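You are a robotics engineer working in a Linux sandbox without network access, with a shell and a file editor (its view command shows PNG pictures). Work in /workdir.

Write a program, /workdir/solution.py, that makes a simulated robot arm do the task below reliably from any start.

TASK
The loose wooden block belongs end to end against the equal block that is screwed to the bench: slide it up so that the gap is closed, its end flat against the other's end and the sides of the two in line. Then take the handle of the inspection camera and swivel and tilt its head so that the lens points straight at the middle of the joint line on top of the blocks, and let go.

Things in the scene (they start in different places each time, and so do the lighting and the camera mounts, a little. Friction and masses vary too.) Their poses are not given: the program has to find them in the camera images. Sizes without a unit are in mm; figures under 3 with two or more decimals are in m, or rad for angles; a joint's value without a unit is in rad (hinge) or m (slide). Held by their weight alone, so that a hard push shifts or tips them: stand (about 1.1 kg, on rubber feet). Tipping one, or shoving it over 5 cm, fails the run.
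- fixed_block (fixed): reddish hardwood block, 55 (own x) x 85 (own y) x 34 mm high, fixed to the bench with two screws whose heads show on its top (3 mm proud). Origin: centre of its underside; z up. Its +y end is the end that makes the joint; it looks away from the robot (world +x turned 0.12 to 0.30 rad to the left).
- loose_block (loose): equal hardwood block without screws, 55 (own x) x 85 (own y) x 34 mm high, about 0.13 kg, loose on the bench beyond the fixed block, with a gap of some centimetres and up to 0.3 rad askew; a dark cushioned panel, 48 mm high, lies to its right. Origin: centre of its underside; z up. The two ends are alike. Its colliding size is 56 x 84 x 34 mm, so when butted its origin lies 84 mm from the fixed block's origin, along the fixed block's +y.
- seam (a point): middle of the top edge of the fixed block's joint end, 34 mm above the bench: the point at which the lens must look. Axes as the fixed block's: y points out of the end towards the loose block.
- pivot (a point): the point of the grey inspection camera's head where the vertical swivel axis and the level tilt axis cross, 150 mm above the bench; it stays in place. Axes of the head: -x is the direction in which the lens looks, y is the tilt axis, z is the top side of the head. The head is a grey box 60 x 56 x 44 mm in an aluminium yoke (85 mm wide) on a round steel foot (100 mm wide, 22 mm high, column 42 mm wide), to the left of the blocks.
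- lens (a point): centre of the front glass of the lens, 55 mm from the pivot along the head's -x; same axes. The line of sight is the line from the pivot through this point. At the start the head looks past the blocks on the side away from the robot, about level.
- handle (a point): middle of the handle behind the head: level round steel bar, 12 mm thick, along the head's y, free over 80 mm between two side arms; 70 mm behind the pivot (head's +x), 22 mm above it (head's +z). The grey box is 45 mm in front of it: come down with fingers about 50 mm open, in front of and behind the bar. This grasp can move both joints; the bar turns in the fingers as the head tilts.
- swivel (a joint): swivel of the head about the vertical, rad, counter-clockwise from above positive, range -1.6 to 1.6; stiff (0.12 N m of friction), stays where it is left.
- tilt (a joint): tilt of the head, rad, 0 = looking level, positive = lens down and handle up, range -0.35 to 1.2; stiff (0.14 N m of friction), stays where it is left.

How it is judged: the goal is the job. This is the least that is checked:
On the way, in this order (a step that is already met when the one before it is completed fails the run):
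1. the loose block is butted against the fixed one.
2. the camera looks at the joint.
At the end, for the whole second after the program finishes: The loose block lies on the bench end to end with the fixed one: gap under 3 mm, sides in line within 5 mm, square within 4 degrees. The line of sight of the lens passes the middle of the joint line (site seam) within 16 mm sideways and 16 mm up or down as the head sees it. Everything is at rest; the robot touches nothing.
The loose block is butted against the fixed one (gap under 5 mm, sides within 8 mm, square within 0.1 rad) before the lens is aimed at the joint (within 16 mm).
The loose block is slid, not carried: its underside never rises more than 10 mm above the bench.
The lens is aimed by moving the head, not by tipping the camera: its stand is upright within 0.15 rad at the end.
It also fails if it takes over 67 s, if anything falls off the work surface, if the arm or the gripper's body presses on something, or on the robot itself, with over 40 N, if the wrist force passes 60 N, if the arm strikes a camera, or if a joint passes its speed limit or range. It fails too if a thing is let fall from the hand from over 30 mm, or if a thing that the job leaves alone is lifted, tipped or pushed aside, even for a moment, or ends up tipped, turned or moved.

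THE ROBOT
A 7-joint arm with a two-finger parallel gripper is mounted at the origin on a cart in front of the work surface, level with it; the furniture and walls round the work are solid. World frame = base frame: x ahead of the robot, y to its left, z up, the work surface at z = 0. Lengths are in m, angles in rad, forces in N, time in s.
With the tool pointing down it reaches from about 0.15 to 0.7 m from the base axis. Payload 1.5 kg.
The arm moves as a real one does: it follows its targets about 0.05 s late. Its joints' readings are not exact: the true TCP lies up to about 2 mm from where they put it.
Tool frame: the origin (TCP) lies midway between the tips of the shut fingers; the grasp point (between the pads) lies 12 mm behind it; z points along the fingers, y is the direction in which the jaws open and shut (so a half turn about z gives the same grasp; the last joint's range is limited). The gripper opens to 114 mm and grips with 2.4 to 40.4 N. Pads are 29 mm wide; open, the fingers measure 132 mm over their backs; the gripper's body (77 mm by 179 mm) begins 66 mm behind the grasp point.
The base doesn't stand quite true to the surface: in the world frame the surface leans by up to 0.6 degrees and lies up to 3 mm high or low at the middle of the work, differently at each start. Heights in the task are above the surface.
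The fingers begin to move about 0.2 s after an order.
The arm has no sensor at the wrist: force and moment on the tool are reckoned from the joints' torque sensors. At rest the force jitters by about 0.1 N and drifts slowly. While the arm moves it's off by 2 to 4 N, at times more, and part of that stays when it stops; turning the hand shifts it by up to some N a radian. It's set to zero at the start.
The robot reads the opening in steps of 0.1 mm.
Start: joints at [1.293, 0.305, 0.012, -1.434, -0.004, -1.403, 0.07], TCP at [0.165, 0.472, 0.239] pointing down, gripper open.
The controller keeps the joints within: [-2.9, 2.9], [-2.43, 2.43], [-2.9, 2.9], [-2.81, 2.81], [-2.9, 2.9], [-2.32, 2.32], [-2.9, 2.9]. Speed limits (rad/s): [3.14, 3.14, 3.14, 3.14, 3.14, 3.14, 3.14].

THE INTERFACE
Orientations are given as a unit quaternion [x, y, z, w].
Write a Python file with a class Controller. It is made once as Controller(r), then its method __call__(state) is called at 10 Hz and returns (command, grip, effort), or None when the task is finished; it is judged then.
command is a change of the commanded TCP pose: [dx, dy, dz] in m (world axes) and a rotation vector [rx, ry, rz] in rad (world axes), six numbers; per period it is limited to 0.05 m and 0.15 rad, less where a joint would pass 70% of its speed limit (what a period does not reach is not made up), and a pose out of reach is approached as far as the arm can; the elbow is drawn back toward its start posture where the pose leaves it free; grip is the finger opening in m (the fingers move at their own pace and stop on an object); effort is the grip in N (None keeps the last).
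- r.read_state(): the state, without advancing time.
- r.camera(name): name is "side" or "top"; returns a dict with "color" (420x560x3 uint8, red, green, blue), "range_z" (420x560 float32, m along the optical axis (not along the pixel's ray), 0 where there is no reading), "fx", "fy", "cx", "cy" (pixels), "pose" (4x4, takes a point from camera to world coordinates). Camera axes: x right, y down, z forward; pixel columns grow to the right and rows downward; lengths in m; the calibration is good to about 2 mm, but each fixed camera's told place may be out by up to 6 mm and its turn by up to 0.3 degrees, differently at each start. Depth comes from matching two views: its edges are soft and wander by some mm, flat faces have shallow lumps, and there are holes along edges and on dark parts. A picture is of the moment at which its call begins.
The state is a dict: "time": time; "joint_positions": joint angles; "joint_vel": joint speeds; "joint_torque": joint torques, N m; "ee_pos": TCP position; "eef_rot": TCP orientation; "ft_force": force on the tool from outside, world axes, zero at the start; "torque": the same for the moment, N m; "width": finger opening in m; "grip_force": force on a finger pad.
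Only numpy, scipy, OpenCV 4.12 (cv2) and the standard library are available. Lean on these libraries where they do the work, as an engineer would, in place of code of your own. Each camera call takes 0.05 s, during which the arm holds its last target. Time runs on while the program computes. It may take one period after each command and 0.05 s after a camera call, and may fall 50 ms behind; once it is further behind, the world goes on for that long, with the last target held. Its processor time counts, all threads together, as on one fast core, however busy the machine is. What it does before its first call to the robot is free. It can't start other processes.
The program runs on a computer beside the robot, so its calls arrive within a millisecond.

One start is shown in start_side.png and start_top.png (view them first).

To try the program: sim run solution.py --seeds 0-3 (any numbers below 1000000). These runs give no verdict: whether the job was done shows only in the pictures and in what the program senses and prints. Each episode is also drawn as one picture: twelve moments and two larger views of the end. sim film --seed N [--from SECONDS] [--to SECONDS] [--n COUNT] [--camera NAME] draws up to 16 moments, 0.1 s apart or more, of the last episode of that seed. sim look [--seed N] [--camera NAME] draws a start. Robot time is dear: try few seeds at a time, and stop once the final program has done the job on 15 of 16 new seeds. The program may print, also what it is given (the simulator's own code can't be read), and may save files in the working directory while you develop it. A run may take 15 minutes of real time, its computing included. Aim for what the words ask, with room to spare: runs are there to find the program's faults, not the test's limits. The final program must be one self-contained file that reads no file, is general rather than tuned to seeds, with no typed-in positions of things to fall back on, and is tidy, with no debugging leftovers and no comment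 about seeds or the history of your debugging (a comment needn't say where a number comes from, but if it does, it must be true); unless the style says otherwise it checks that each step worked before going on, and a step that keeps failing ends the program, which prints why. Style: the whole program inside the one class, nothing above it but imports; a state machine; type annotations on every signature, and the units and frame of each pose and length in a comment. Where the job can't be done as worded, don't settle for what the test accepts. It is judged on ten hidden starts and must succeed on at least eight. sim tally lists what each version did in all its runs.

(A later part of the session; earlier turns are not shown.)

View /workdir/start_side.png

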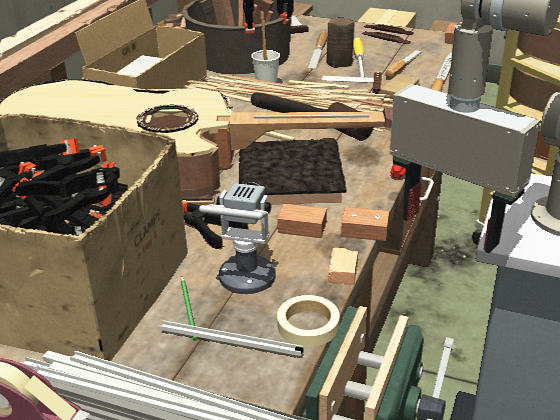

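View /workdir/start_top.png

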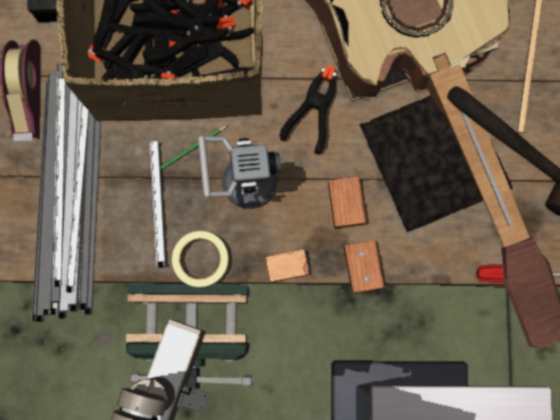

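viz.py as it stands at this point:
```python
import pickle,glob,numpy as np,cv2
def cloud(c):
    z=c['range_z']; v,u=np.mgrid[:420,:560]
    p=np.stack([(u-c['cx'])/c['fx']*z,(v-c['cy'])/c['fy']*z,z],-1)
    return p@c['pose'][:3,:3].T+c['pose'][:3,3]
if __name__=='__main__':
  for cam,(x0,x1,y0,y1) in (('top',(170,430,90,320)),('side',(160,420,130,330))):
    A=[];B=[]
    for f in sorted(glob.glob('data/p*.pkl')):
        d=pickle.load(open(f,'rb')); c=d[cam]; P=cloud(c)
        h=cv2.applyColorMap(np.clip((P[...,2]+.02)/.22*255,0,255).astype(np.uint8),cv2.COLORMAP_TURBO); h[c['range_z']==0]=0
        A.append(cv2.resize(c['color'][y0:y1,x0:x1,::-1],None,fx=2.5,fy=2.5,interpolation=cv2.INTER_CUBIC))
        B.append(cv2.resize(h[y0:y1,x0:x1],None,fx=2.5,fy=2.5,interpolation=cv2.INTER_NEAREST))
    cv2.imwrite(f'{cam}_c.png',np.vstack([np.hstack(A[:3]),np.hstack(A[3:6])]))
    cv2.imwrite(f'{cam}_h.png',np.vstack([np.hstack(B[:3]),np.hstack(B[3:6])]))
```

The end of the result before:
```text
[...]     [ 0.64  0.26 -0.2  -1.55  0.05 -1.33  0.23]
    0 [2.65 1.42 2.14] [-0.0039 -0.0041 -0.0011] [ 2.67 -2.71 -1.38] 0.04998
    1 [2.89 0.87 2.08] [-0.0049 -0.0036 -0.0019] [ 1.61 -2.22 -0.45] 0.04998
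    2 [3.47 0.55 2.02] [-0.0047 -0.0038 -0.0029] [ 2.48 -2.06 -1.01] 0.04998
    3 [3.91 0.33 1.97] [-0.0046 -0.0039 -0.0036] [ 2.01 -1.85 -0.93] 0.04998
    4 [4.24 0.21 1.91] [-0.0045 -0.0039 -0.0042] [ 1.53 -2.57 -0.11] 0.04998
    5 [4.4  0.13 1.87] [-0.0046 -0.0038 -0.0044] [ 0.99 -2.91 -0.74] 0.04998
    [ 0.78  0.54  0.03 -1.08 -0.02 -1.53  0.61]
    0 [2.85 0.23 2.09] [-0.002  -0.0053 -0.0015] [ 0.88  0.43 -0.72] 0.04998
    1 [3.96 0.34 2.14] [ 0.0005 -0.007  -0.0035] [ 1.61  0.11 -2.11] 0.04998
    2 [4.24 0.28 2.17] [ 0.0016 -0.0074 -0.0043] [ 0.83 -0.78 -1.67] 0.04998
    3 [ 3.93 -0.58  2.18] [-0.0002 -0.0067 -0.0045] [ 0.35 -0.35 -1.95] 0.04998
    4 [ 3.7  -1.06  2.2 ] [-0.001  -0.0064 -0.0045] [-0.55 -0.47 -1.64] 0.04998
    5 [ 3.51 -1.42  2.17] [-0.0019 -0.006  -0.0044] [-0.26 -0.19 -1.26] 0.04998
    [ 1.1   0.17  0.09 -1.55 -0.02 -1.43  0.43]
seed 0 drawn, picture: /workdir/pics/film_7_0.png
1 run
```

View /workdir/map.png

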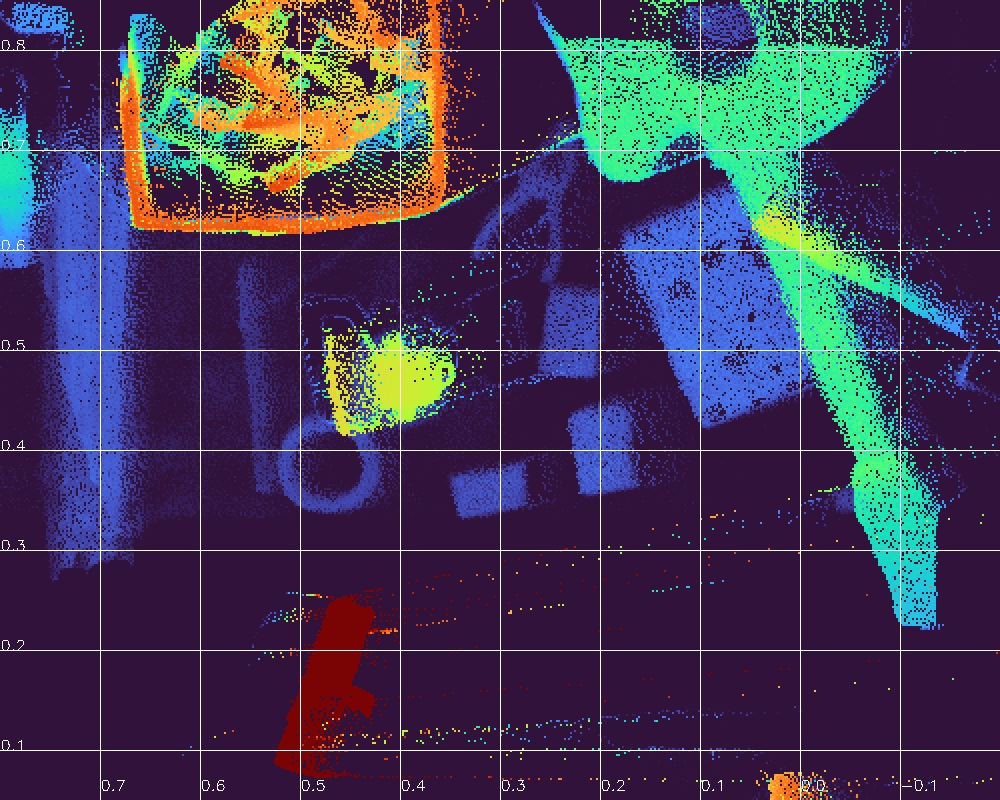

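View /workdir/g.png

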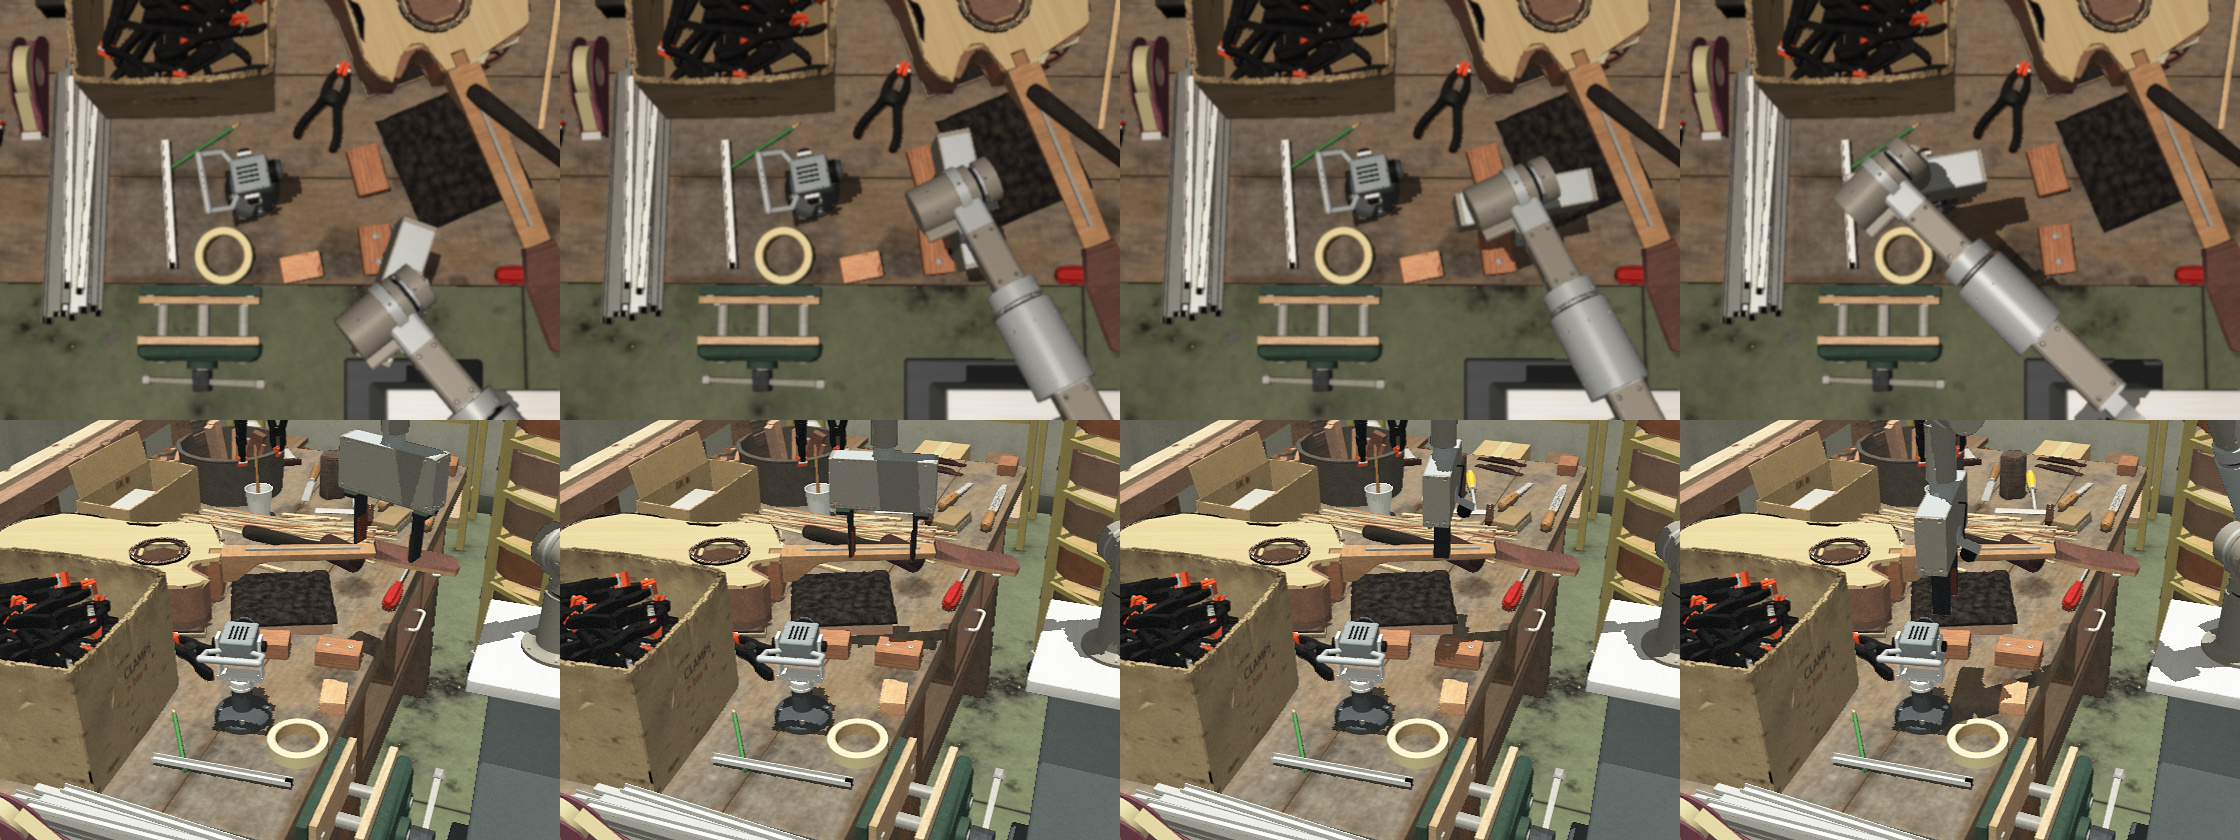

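```bash
cd /workdir; cat > gz.py <<'E'
import pickle,numpy as np,cv2
from viz import cloud
from scipy.spatial.transform import Rotation as R
o=pickle.load(open('data/g.pkl','rb'))
def proj(c,P):
    q=(P-c['pose'][:3,3])@c['pose'][:3,:3];return q[...,:2]/q[...,2:]*c['fx']+[c['cx'],c['cy']]
rows=[]
for cam in('side','top'):
    A=[]
    for d in o[:4]:
        s=d['s'];M=R.from_quat(s['eef_rot']).as_matrix();u=proj(d[cam],s['ee_pos']+M@[0,0,-.1]).astype(int)
        im=cv2.copyMakeBorder(d[cam]['color'][...,::-1],100,100,100,100,0)
        A.append(cv2.resize(im[u[1]+20:u[1]+180,u[0]+30:u[0]+170],None,fx=3.5,fy=3.5,interpolation=cv2.INTER_CUBIC))
    rows.append(np.hstack(A))
cv2.imwrite('g.png',np.vstack(rows))
im=np.zeros((700,1500,3),'u1')
for cam,col in(('side',(0,255,0)),('top',(0,128,255))):
  for d in o[:4]:
    s=d['s'];M=R.from_quat(s['eef_rot']).as_matrix();T=(cloud(d[cam])[d[cam]['range_z']>0]-s['ee_pos'])@M*1000
    T=T[(abs(T[:,0])<80)&(abs(T[:,1])<110)&(T[:,2]<15)&(T[:,2]>-240)]
    im[(T[:,2]*2.5+620).astype(int),(T[:,1]*2.5+300).astype(int)]=col
    im[(T[:,2]*2.5+620).astype(int),(T[:,0]*2.5+800).astype(int)]=col
    T=T[T[:,2]>-185];im[(T[:,1]*2.5+350).astype(int),(T[:,0]*2.5+1250).astype(int)]=col
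for z in range(0,-250,-50): cv2.line(im,(0,int(z*2.5+620)),(1000,int(z*2.5+620)),(90,90,90))
for x in(300,800,1250):cv2.line(im,(x,0),(x,700),(90,90,90))
cv2.imwrite('g2.png',im)
A=[]
import glob
for f in sorted(glob.glob('data/p*.pkl'))[:3]:
    d=pickle.load(open(f,'rb'));B=[]
    for cam in('top','side'):
        u=proj(d[cam],np.array([.5,.4,.15])).astype(int)
        im=(d[cam]['color'][...,::-1]/2+d[cam+'2']['color'][...,::-1]/2).astype('u1')
        B.append(cv2.resize(im[u[1]-45:u[1]+45,u[0]-50:u[0]+50],None,fx=6.5,fy=6.5,interpolation=cv2.INTER_CUBIC))
    A.append(np.vstack(B))
cv2.imwrite('h.png',np.hstack(A))
E
python3 gz.py
```

View /workdir/g.png

View /workdir/g2.png

View /workdir/h.png

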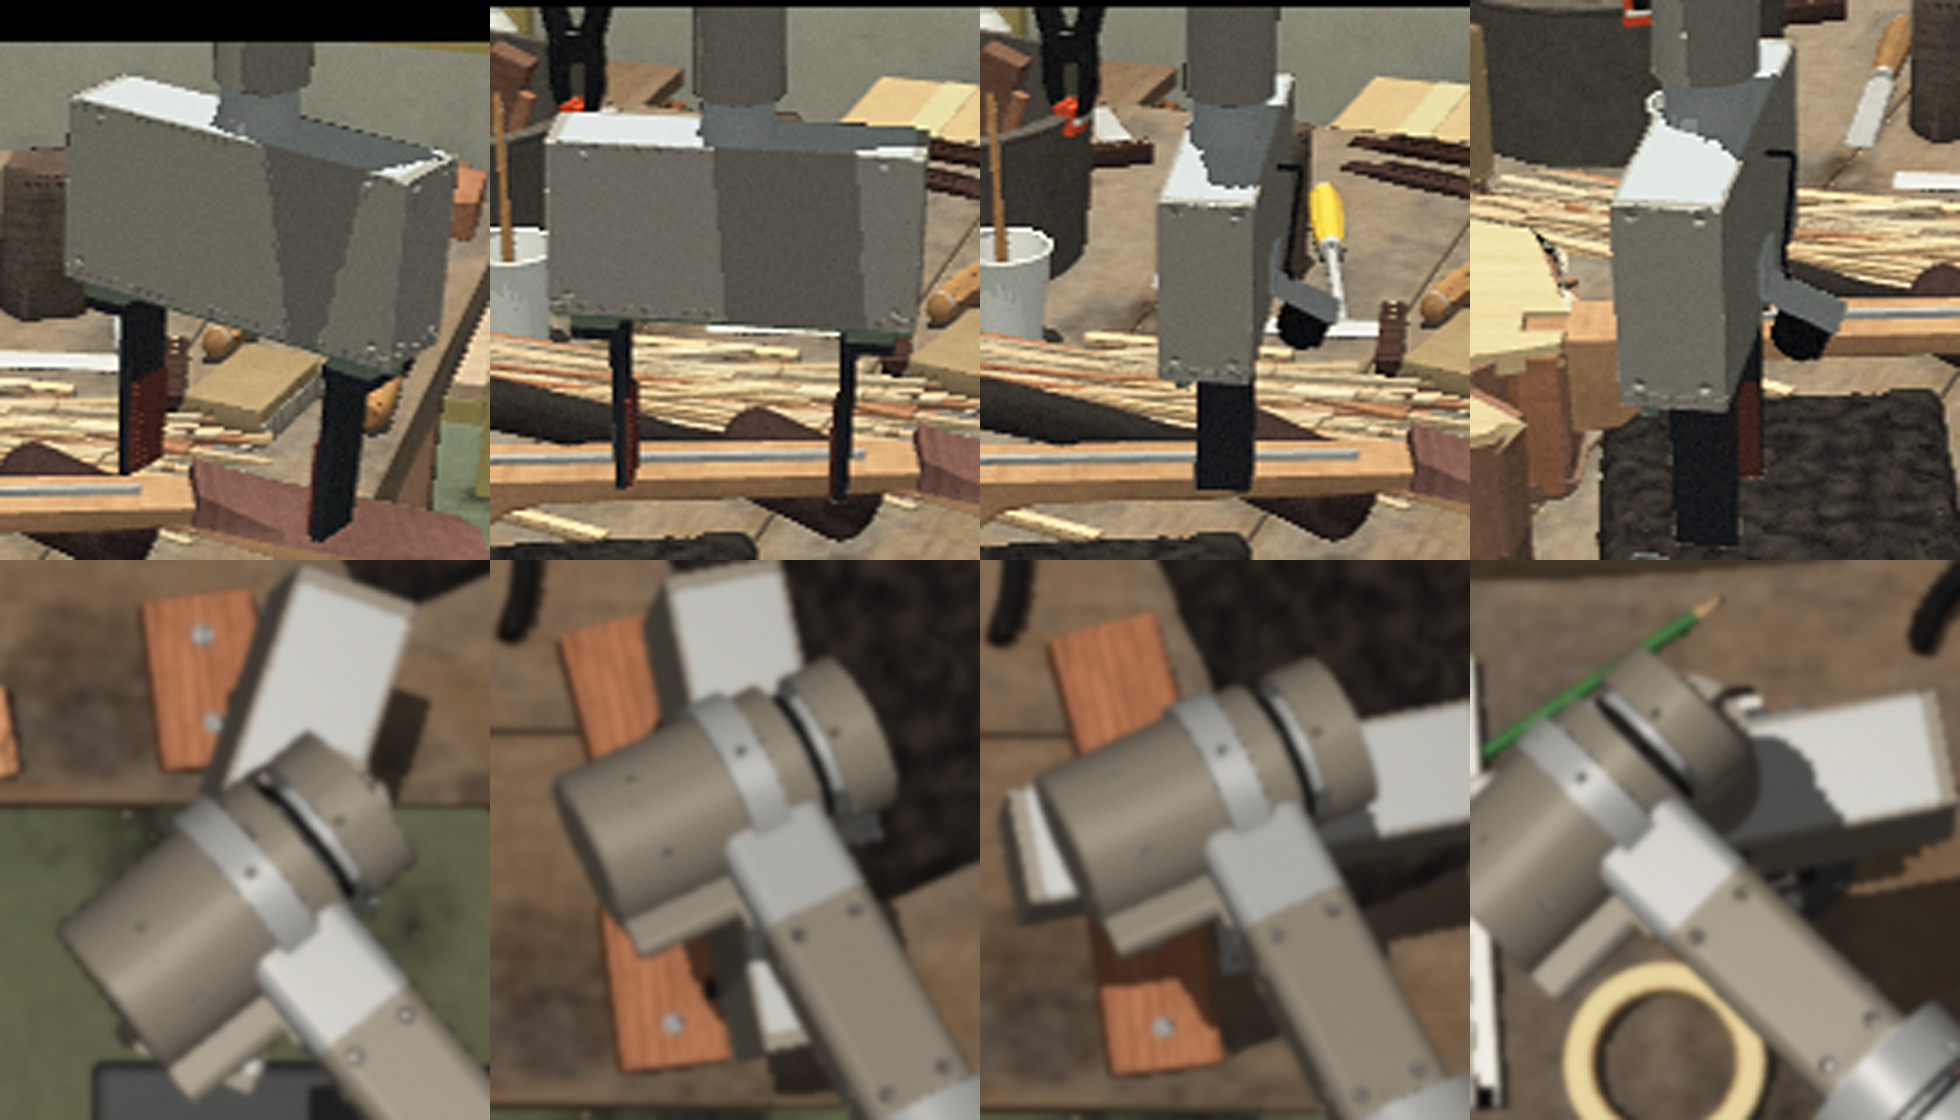

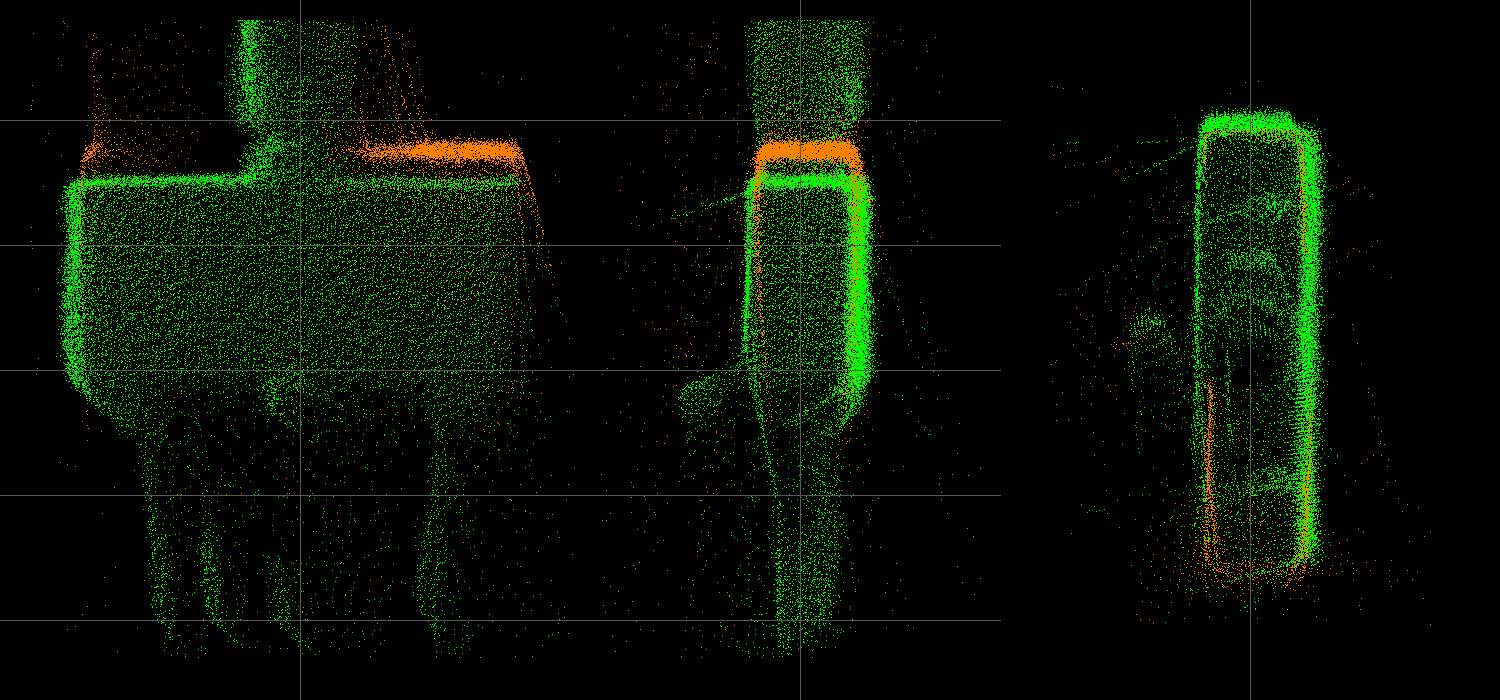

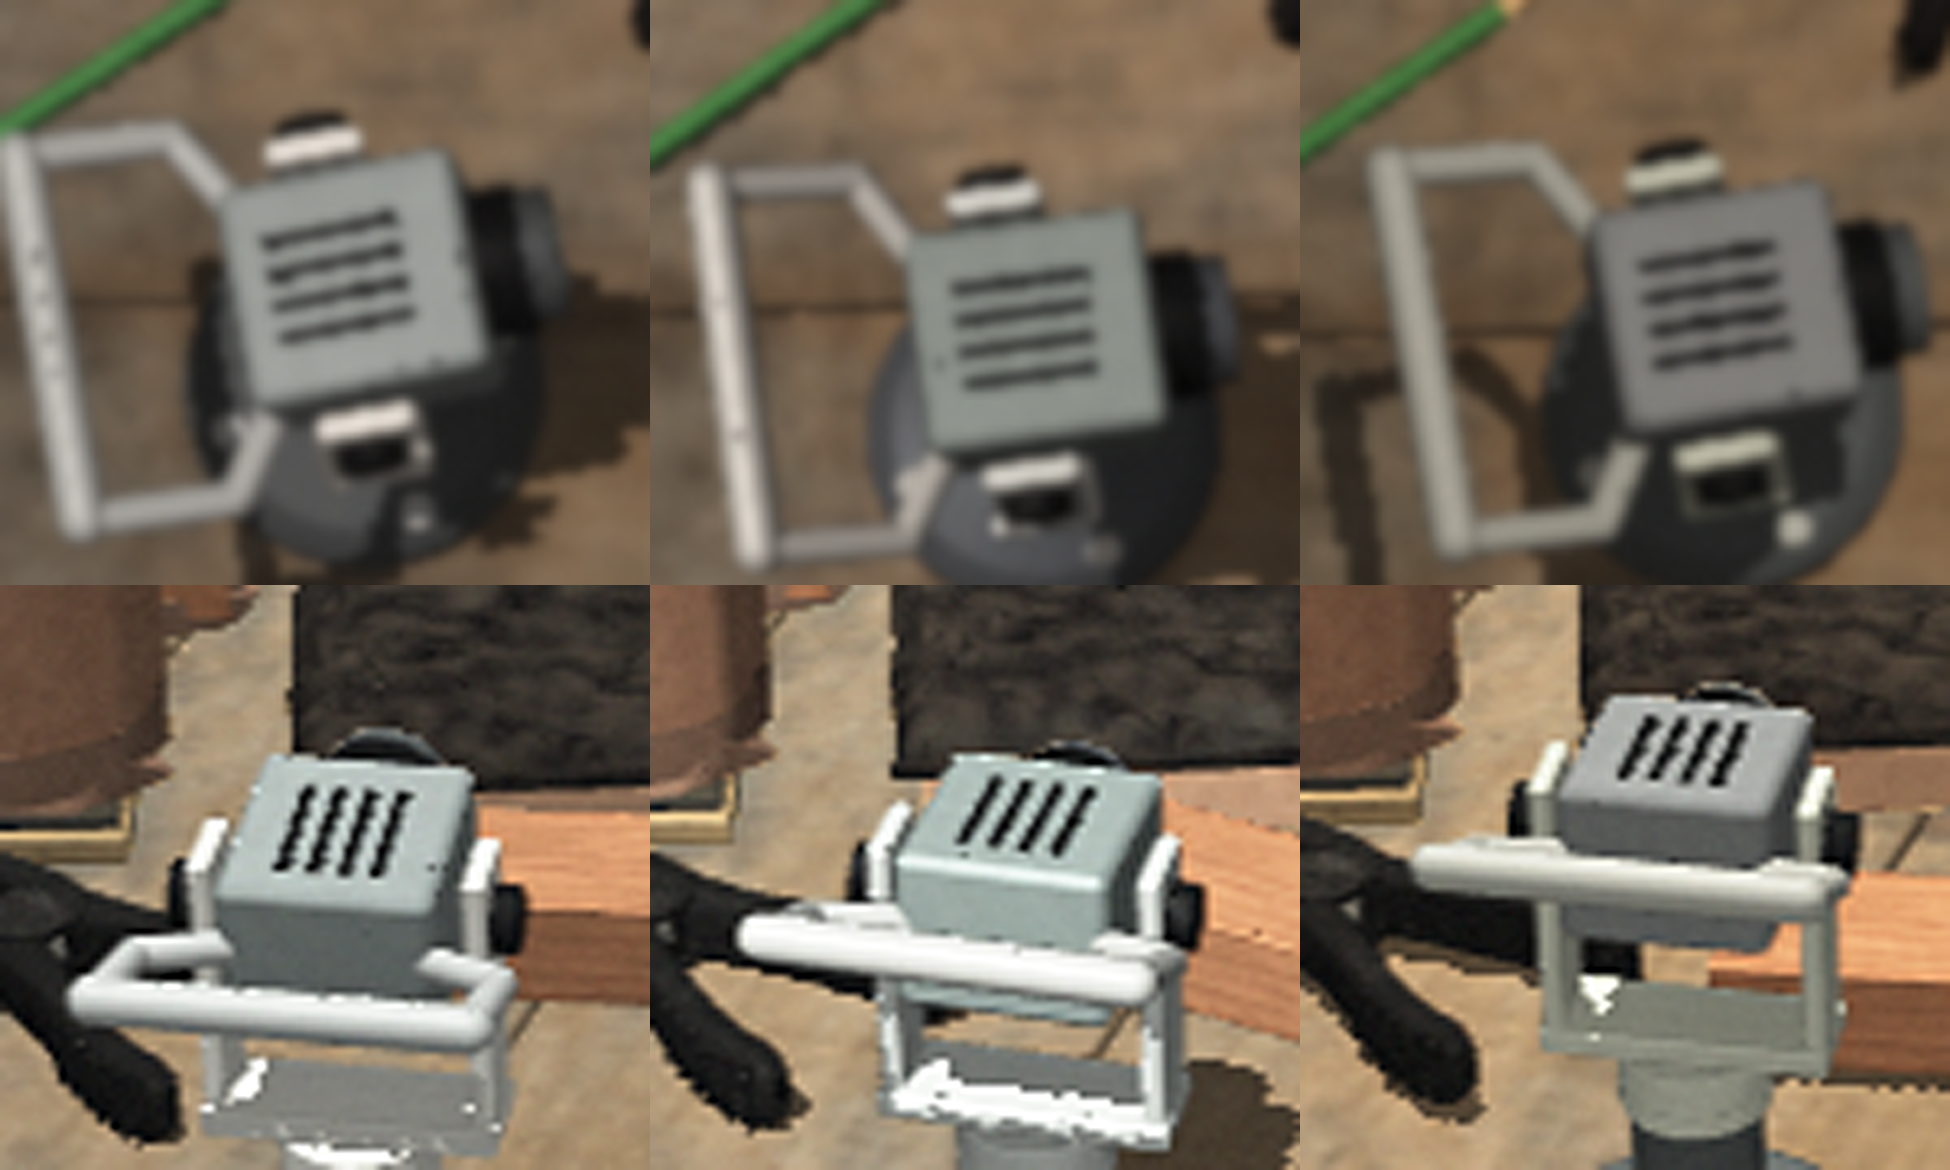

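```bash
cd /workdir; cat > m.py <<'E'
import pickle,numpy as np,cv2,glob
from viz import cloud
from scipy import ndimage as ni
from scipy.spatial.transform import Rotation as R
def proj(c,P):
    q=(P-c['pose'][:3,3])@c['pose'][:3,:3];return q[...,:2]/q[...,2:]*c['fx']+[c['cx'],c['cy']]
A=[]
for f in sorted(glob.glob('data/p*.pkl'))[:3]:
    d=pickle.load(open(f,'rb'));B=[]
    for cam in('top','side'):
        c=d[cam];P=cloud(c);ok=c['range_z']>0
        r=np.hypot(P[...,0],P[...,1]);m=ok&(abs(P[...,2])<.02)&(r>.35)&(r<.8)
        Q=P[m];M=np.c_[Q[:,:2],np.ones(len(Q))];w=np.ones(len(Q),bool)
        for t in(.01,.006,.005,.005):
            k=np.linalg.lstsq(M[w],Q[w,2],rcond=None)[0];w=abs(M@k-Q[:,2])<t
        H=P[...,2]-P[...,:2]@k[:2]-k[2];H=cv2.medianBlur(H.astype('f4'),5)
        mm=ok&(P[...,0]>.57)&(P[...,0]<.62)&(P[...,1]>.23)&(P[...,1]<.29)&(H>.008)&(H<.05)
        print(cam,k.round(4),'clamp',np.percentile(H[mm],[50,80,95]).round(4))
        B.append(cv2.applyColorMap(np.clip(H/.012*255+128,0,255).astype('u1'),cv2.COLORMAP_TURBO))
    A.append(np.vstack(B))
cv2.imwrite('h.png',np.hstack(A))
o=pickle.load(open('data/g.pkl','rb'));A=[]
for d in o:
    s=d['s'];M=R.from_quat(s['eef_rot']).as_matrix();c=d['top']
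    y,x=np.mgrid[-110:110:.33,-50:50:.33]/1000
    W=np.stack([x,y,0*x-.1875],-1)@M.T+s['ee_pos'];u=proj(c,W).astype('f4')
    T=(cloud(c)-s['ee_pos'])@M
    h=cv2.applyColorMap(np.clip((-T[...,2]-.1875)/.04*255+128,0,255).astype('u1'),cv2.COLORMAP_TURBO);h[c['range_z']==0]=0
    B=[cv2.remap(c['color'][...,::-1].copy(),u,None,cv2.INTER_CUBIC),cv2.remap(h,u,None,cv2.INTER_NEAREST)]
    for b in B: cv2.rectangle(b,(int(28/.33),int(20.5/.33)),(int(72/.33),int(199.5/.33)),(0,0,255))
    A.append(np.vstack(B))
cv2.imwrite('g.png',np.hstack(A))
E
python3 m.py
```

View /workdir/h.png

View /workdir/g.png

```text
top [0.0025 0.0074 0.0028] clamp [0.0183 0.0224 0.0234]
side [ 0.0108  0.0064 -0.0122] clamp [0.0432 0.0432 0.0432]
top [0.0046 0.0093 0.002 ] clamp [0.0178 0.0217 0.0228]
side [ 0.0166  0.008  -0.0151] clamp [0.0171 0.0189 0.022 ]
top [-0.0082  0.0036  0.0038] clamp [0.0199 0.0235 0.0246]
side [ 0.0076 -0.0043 -0.0022] clamp [0.0195 0.0307 0.0368]
```

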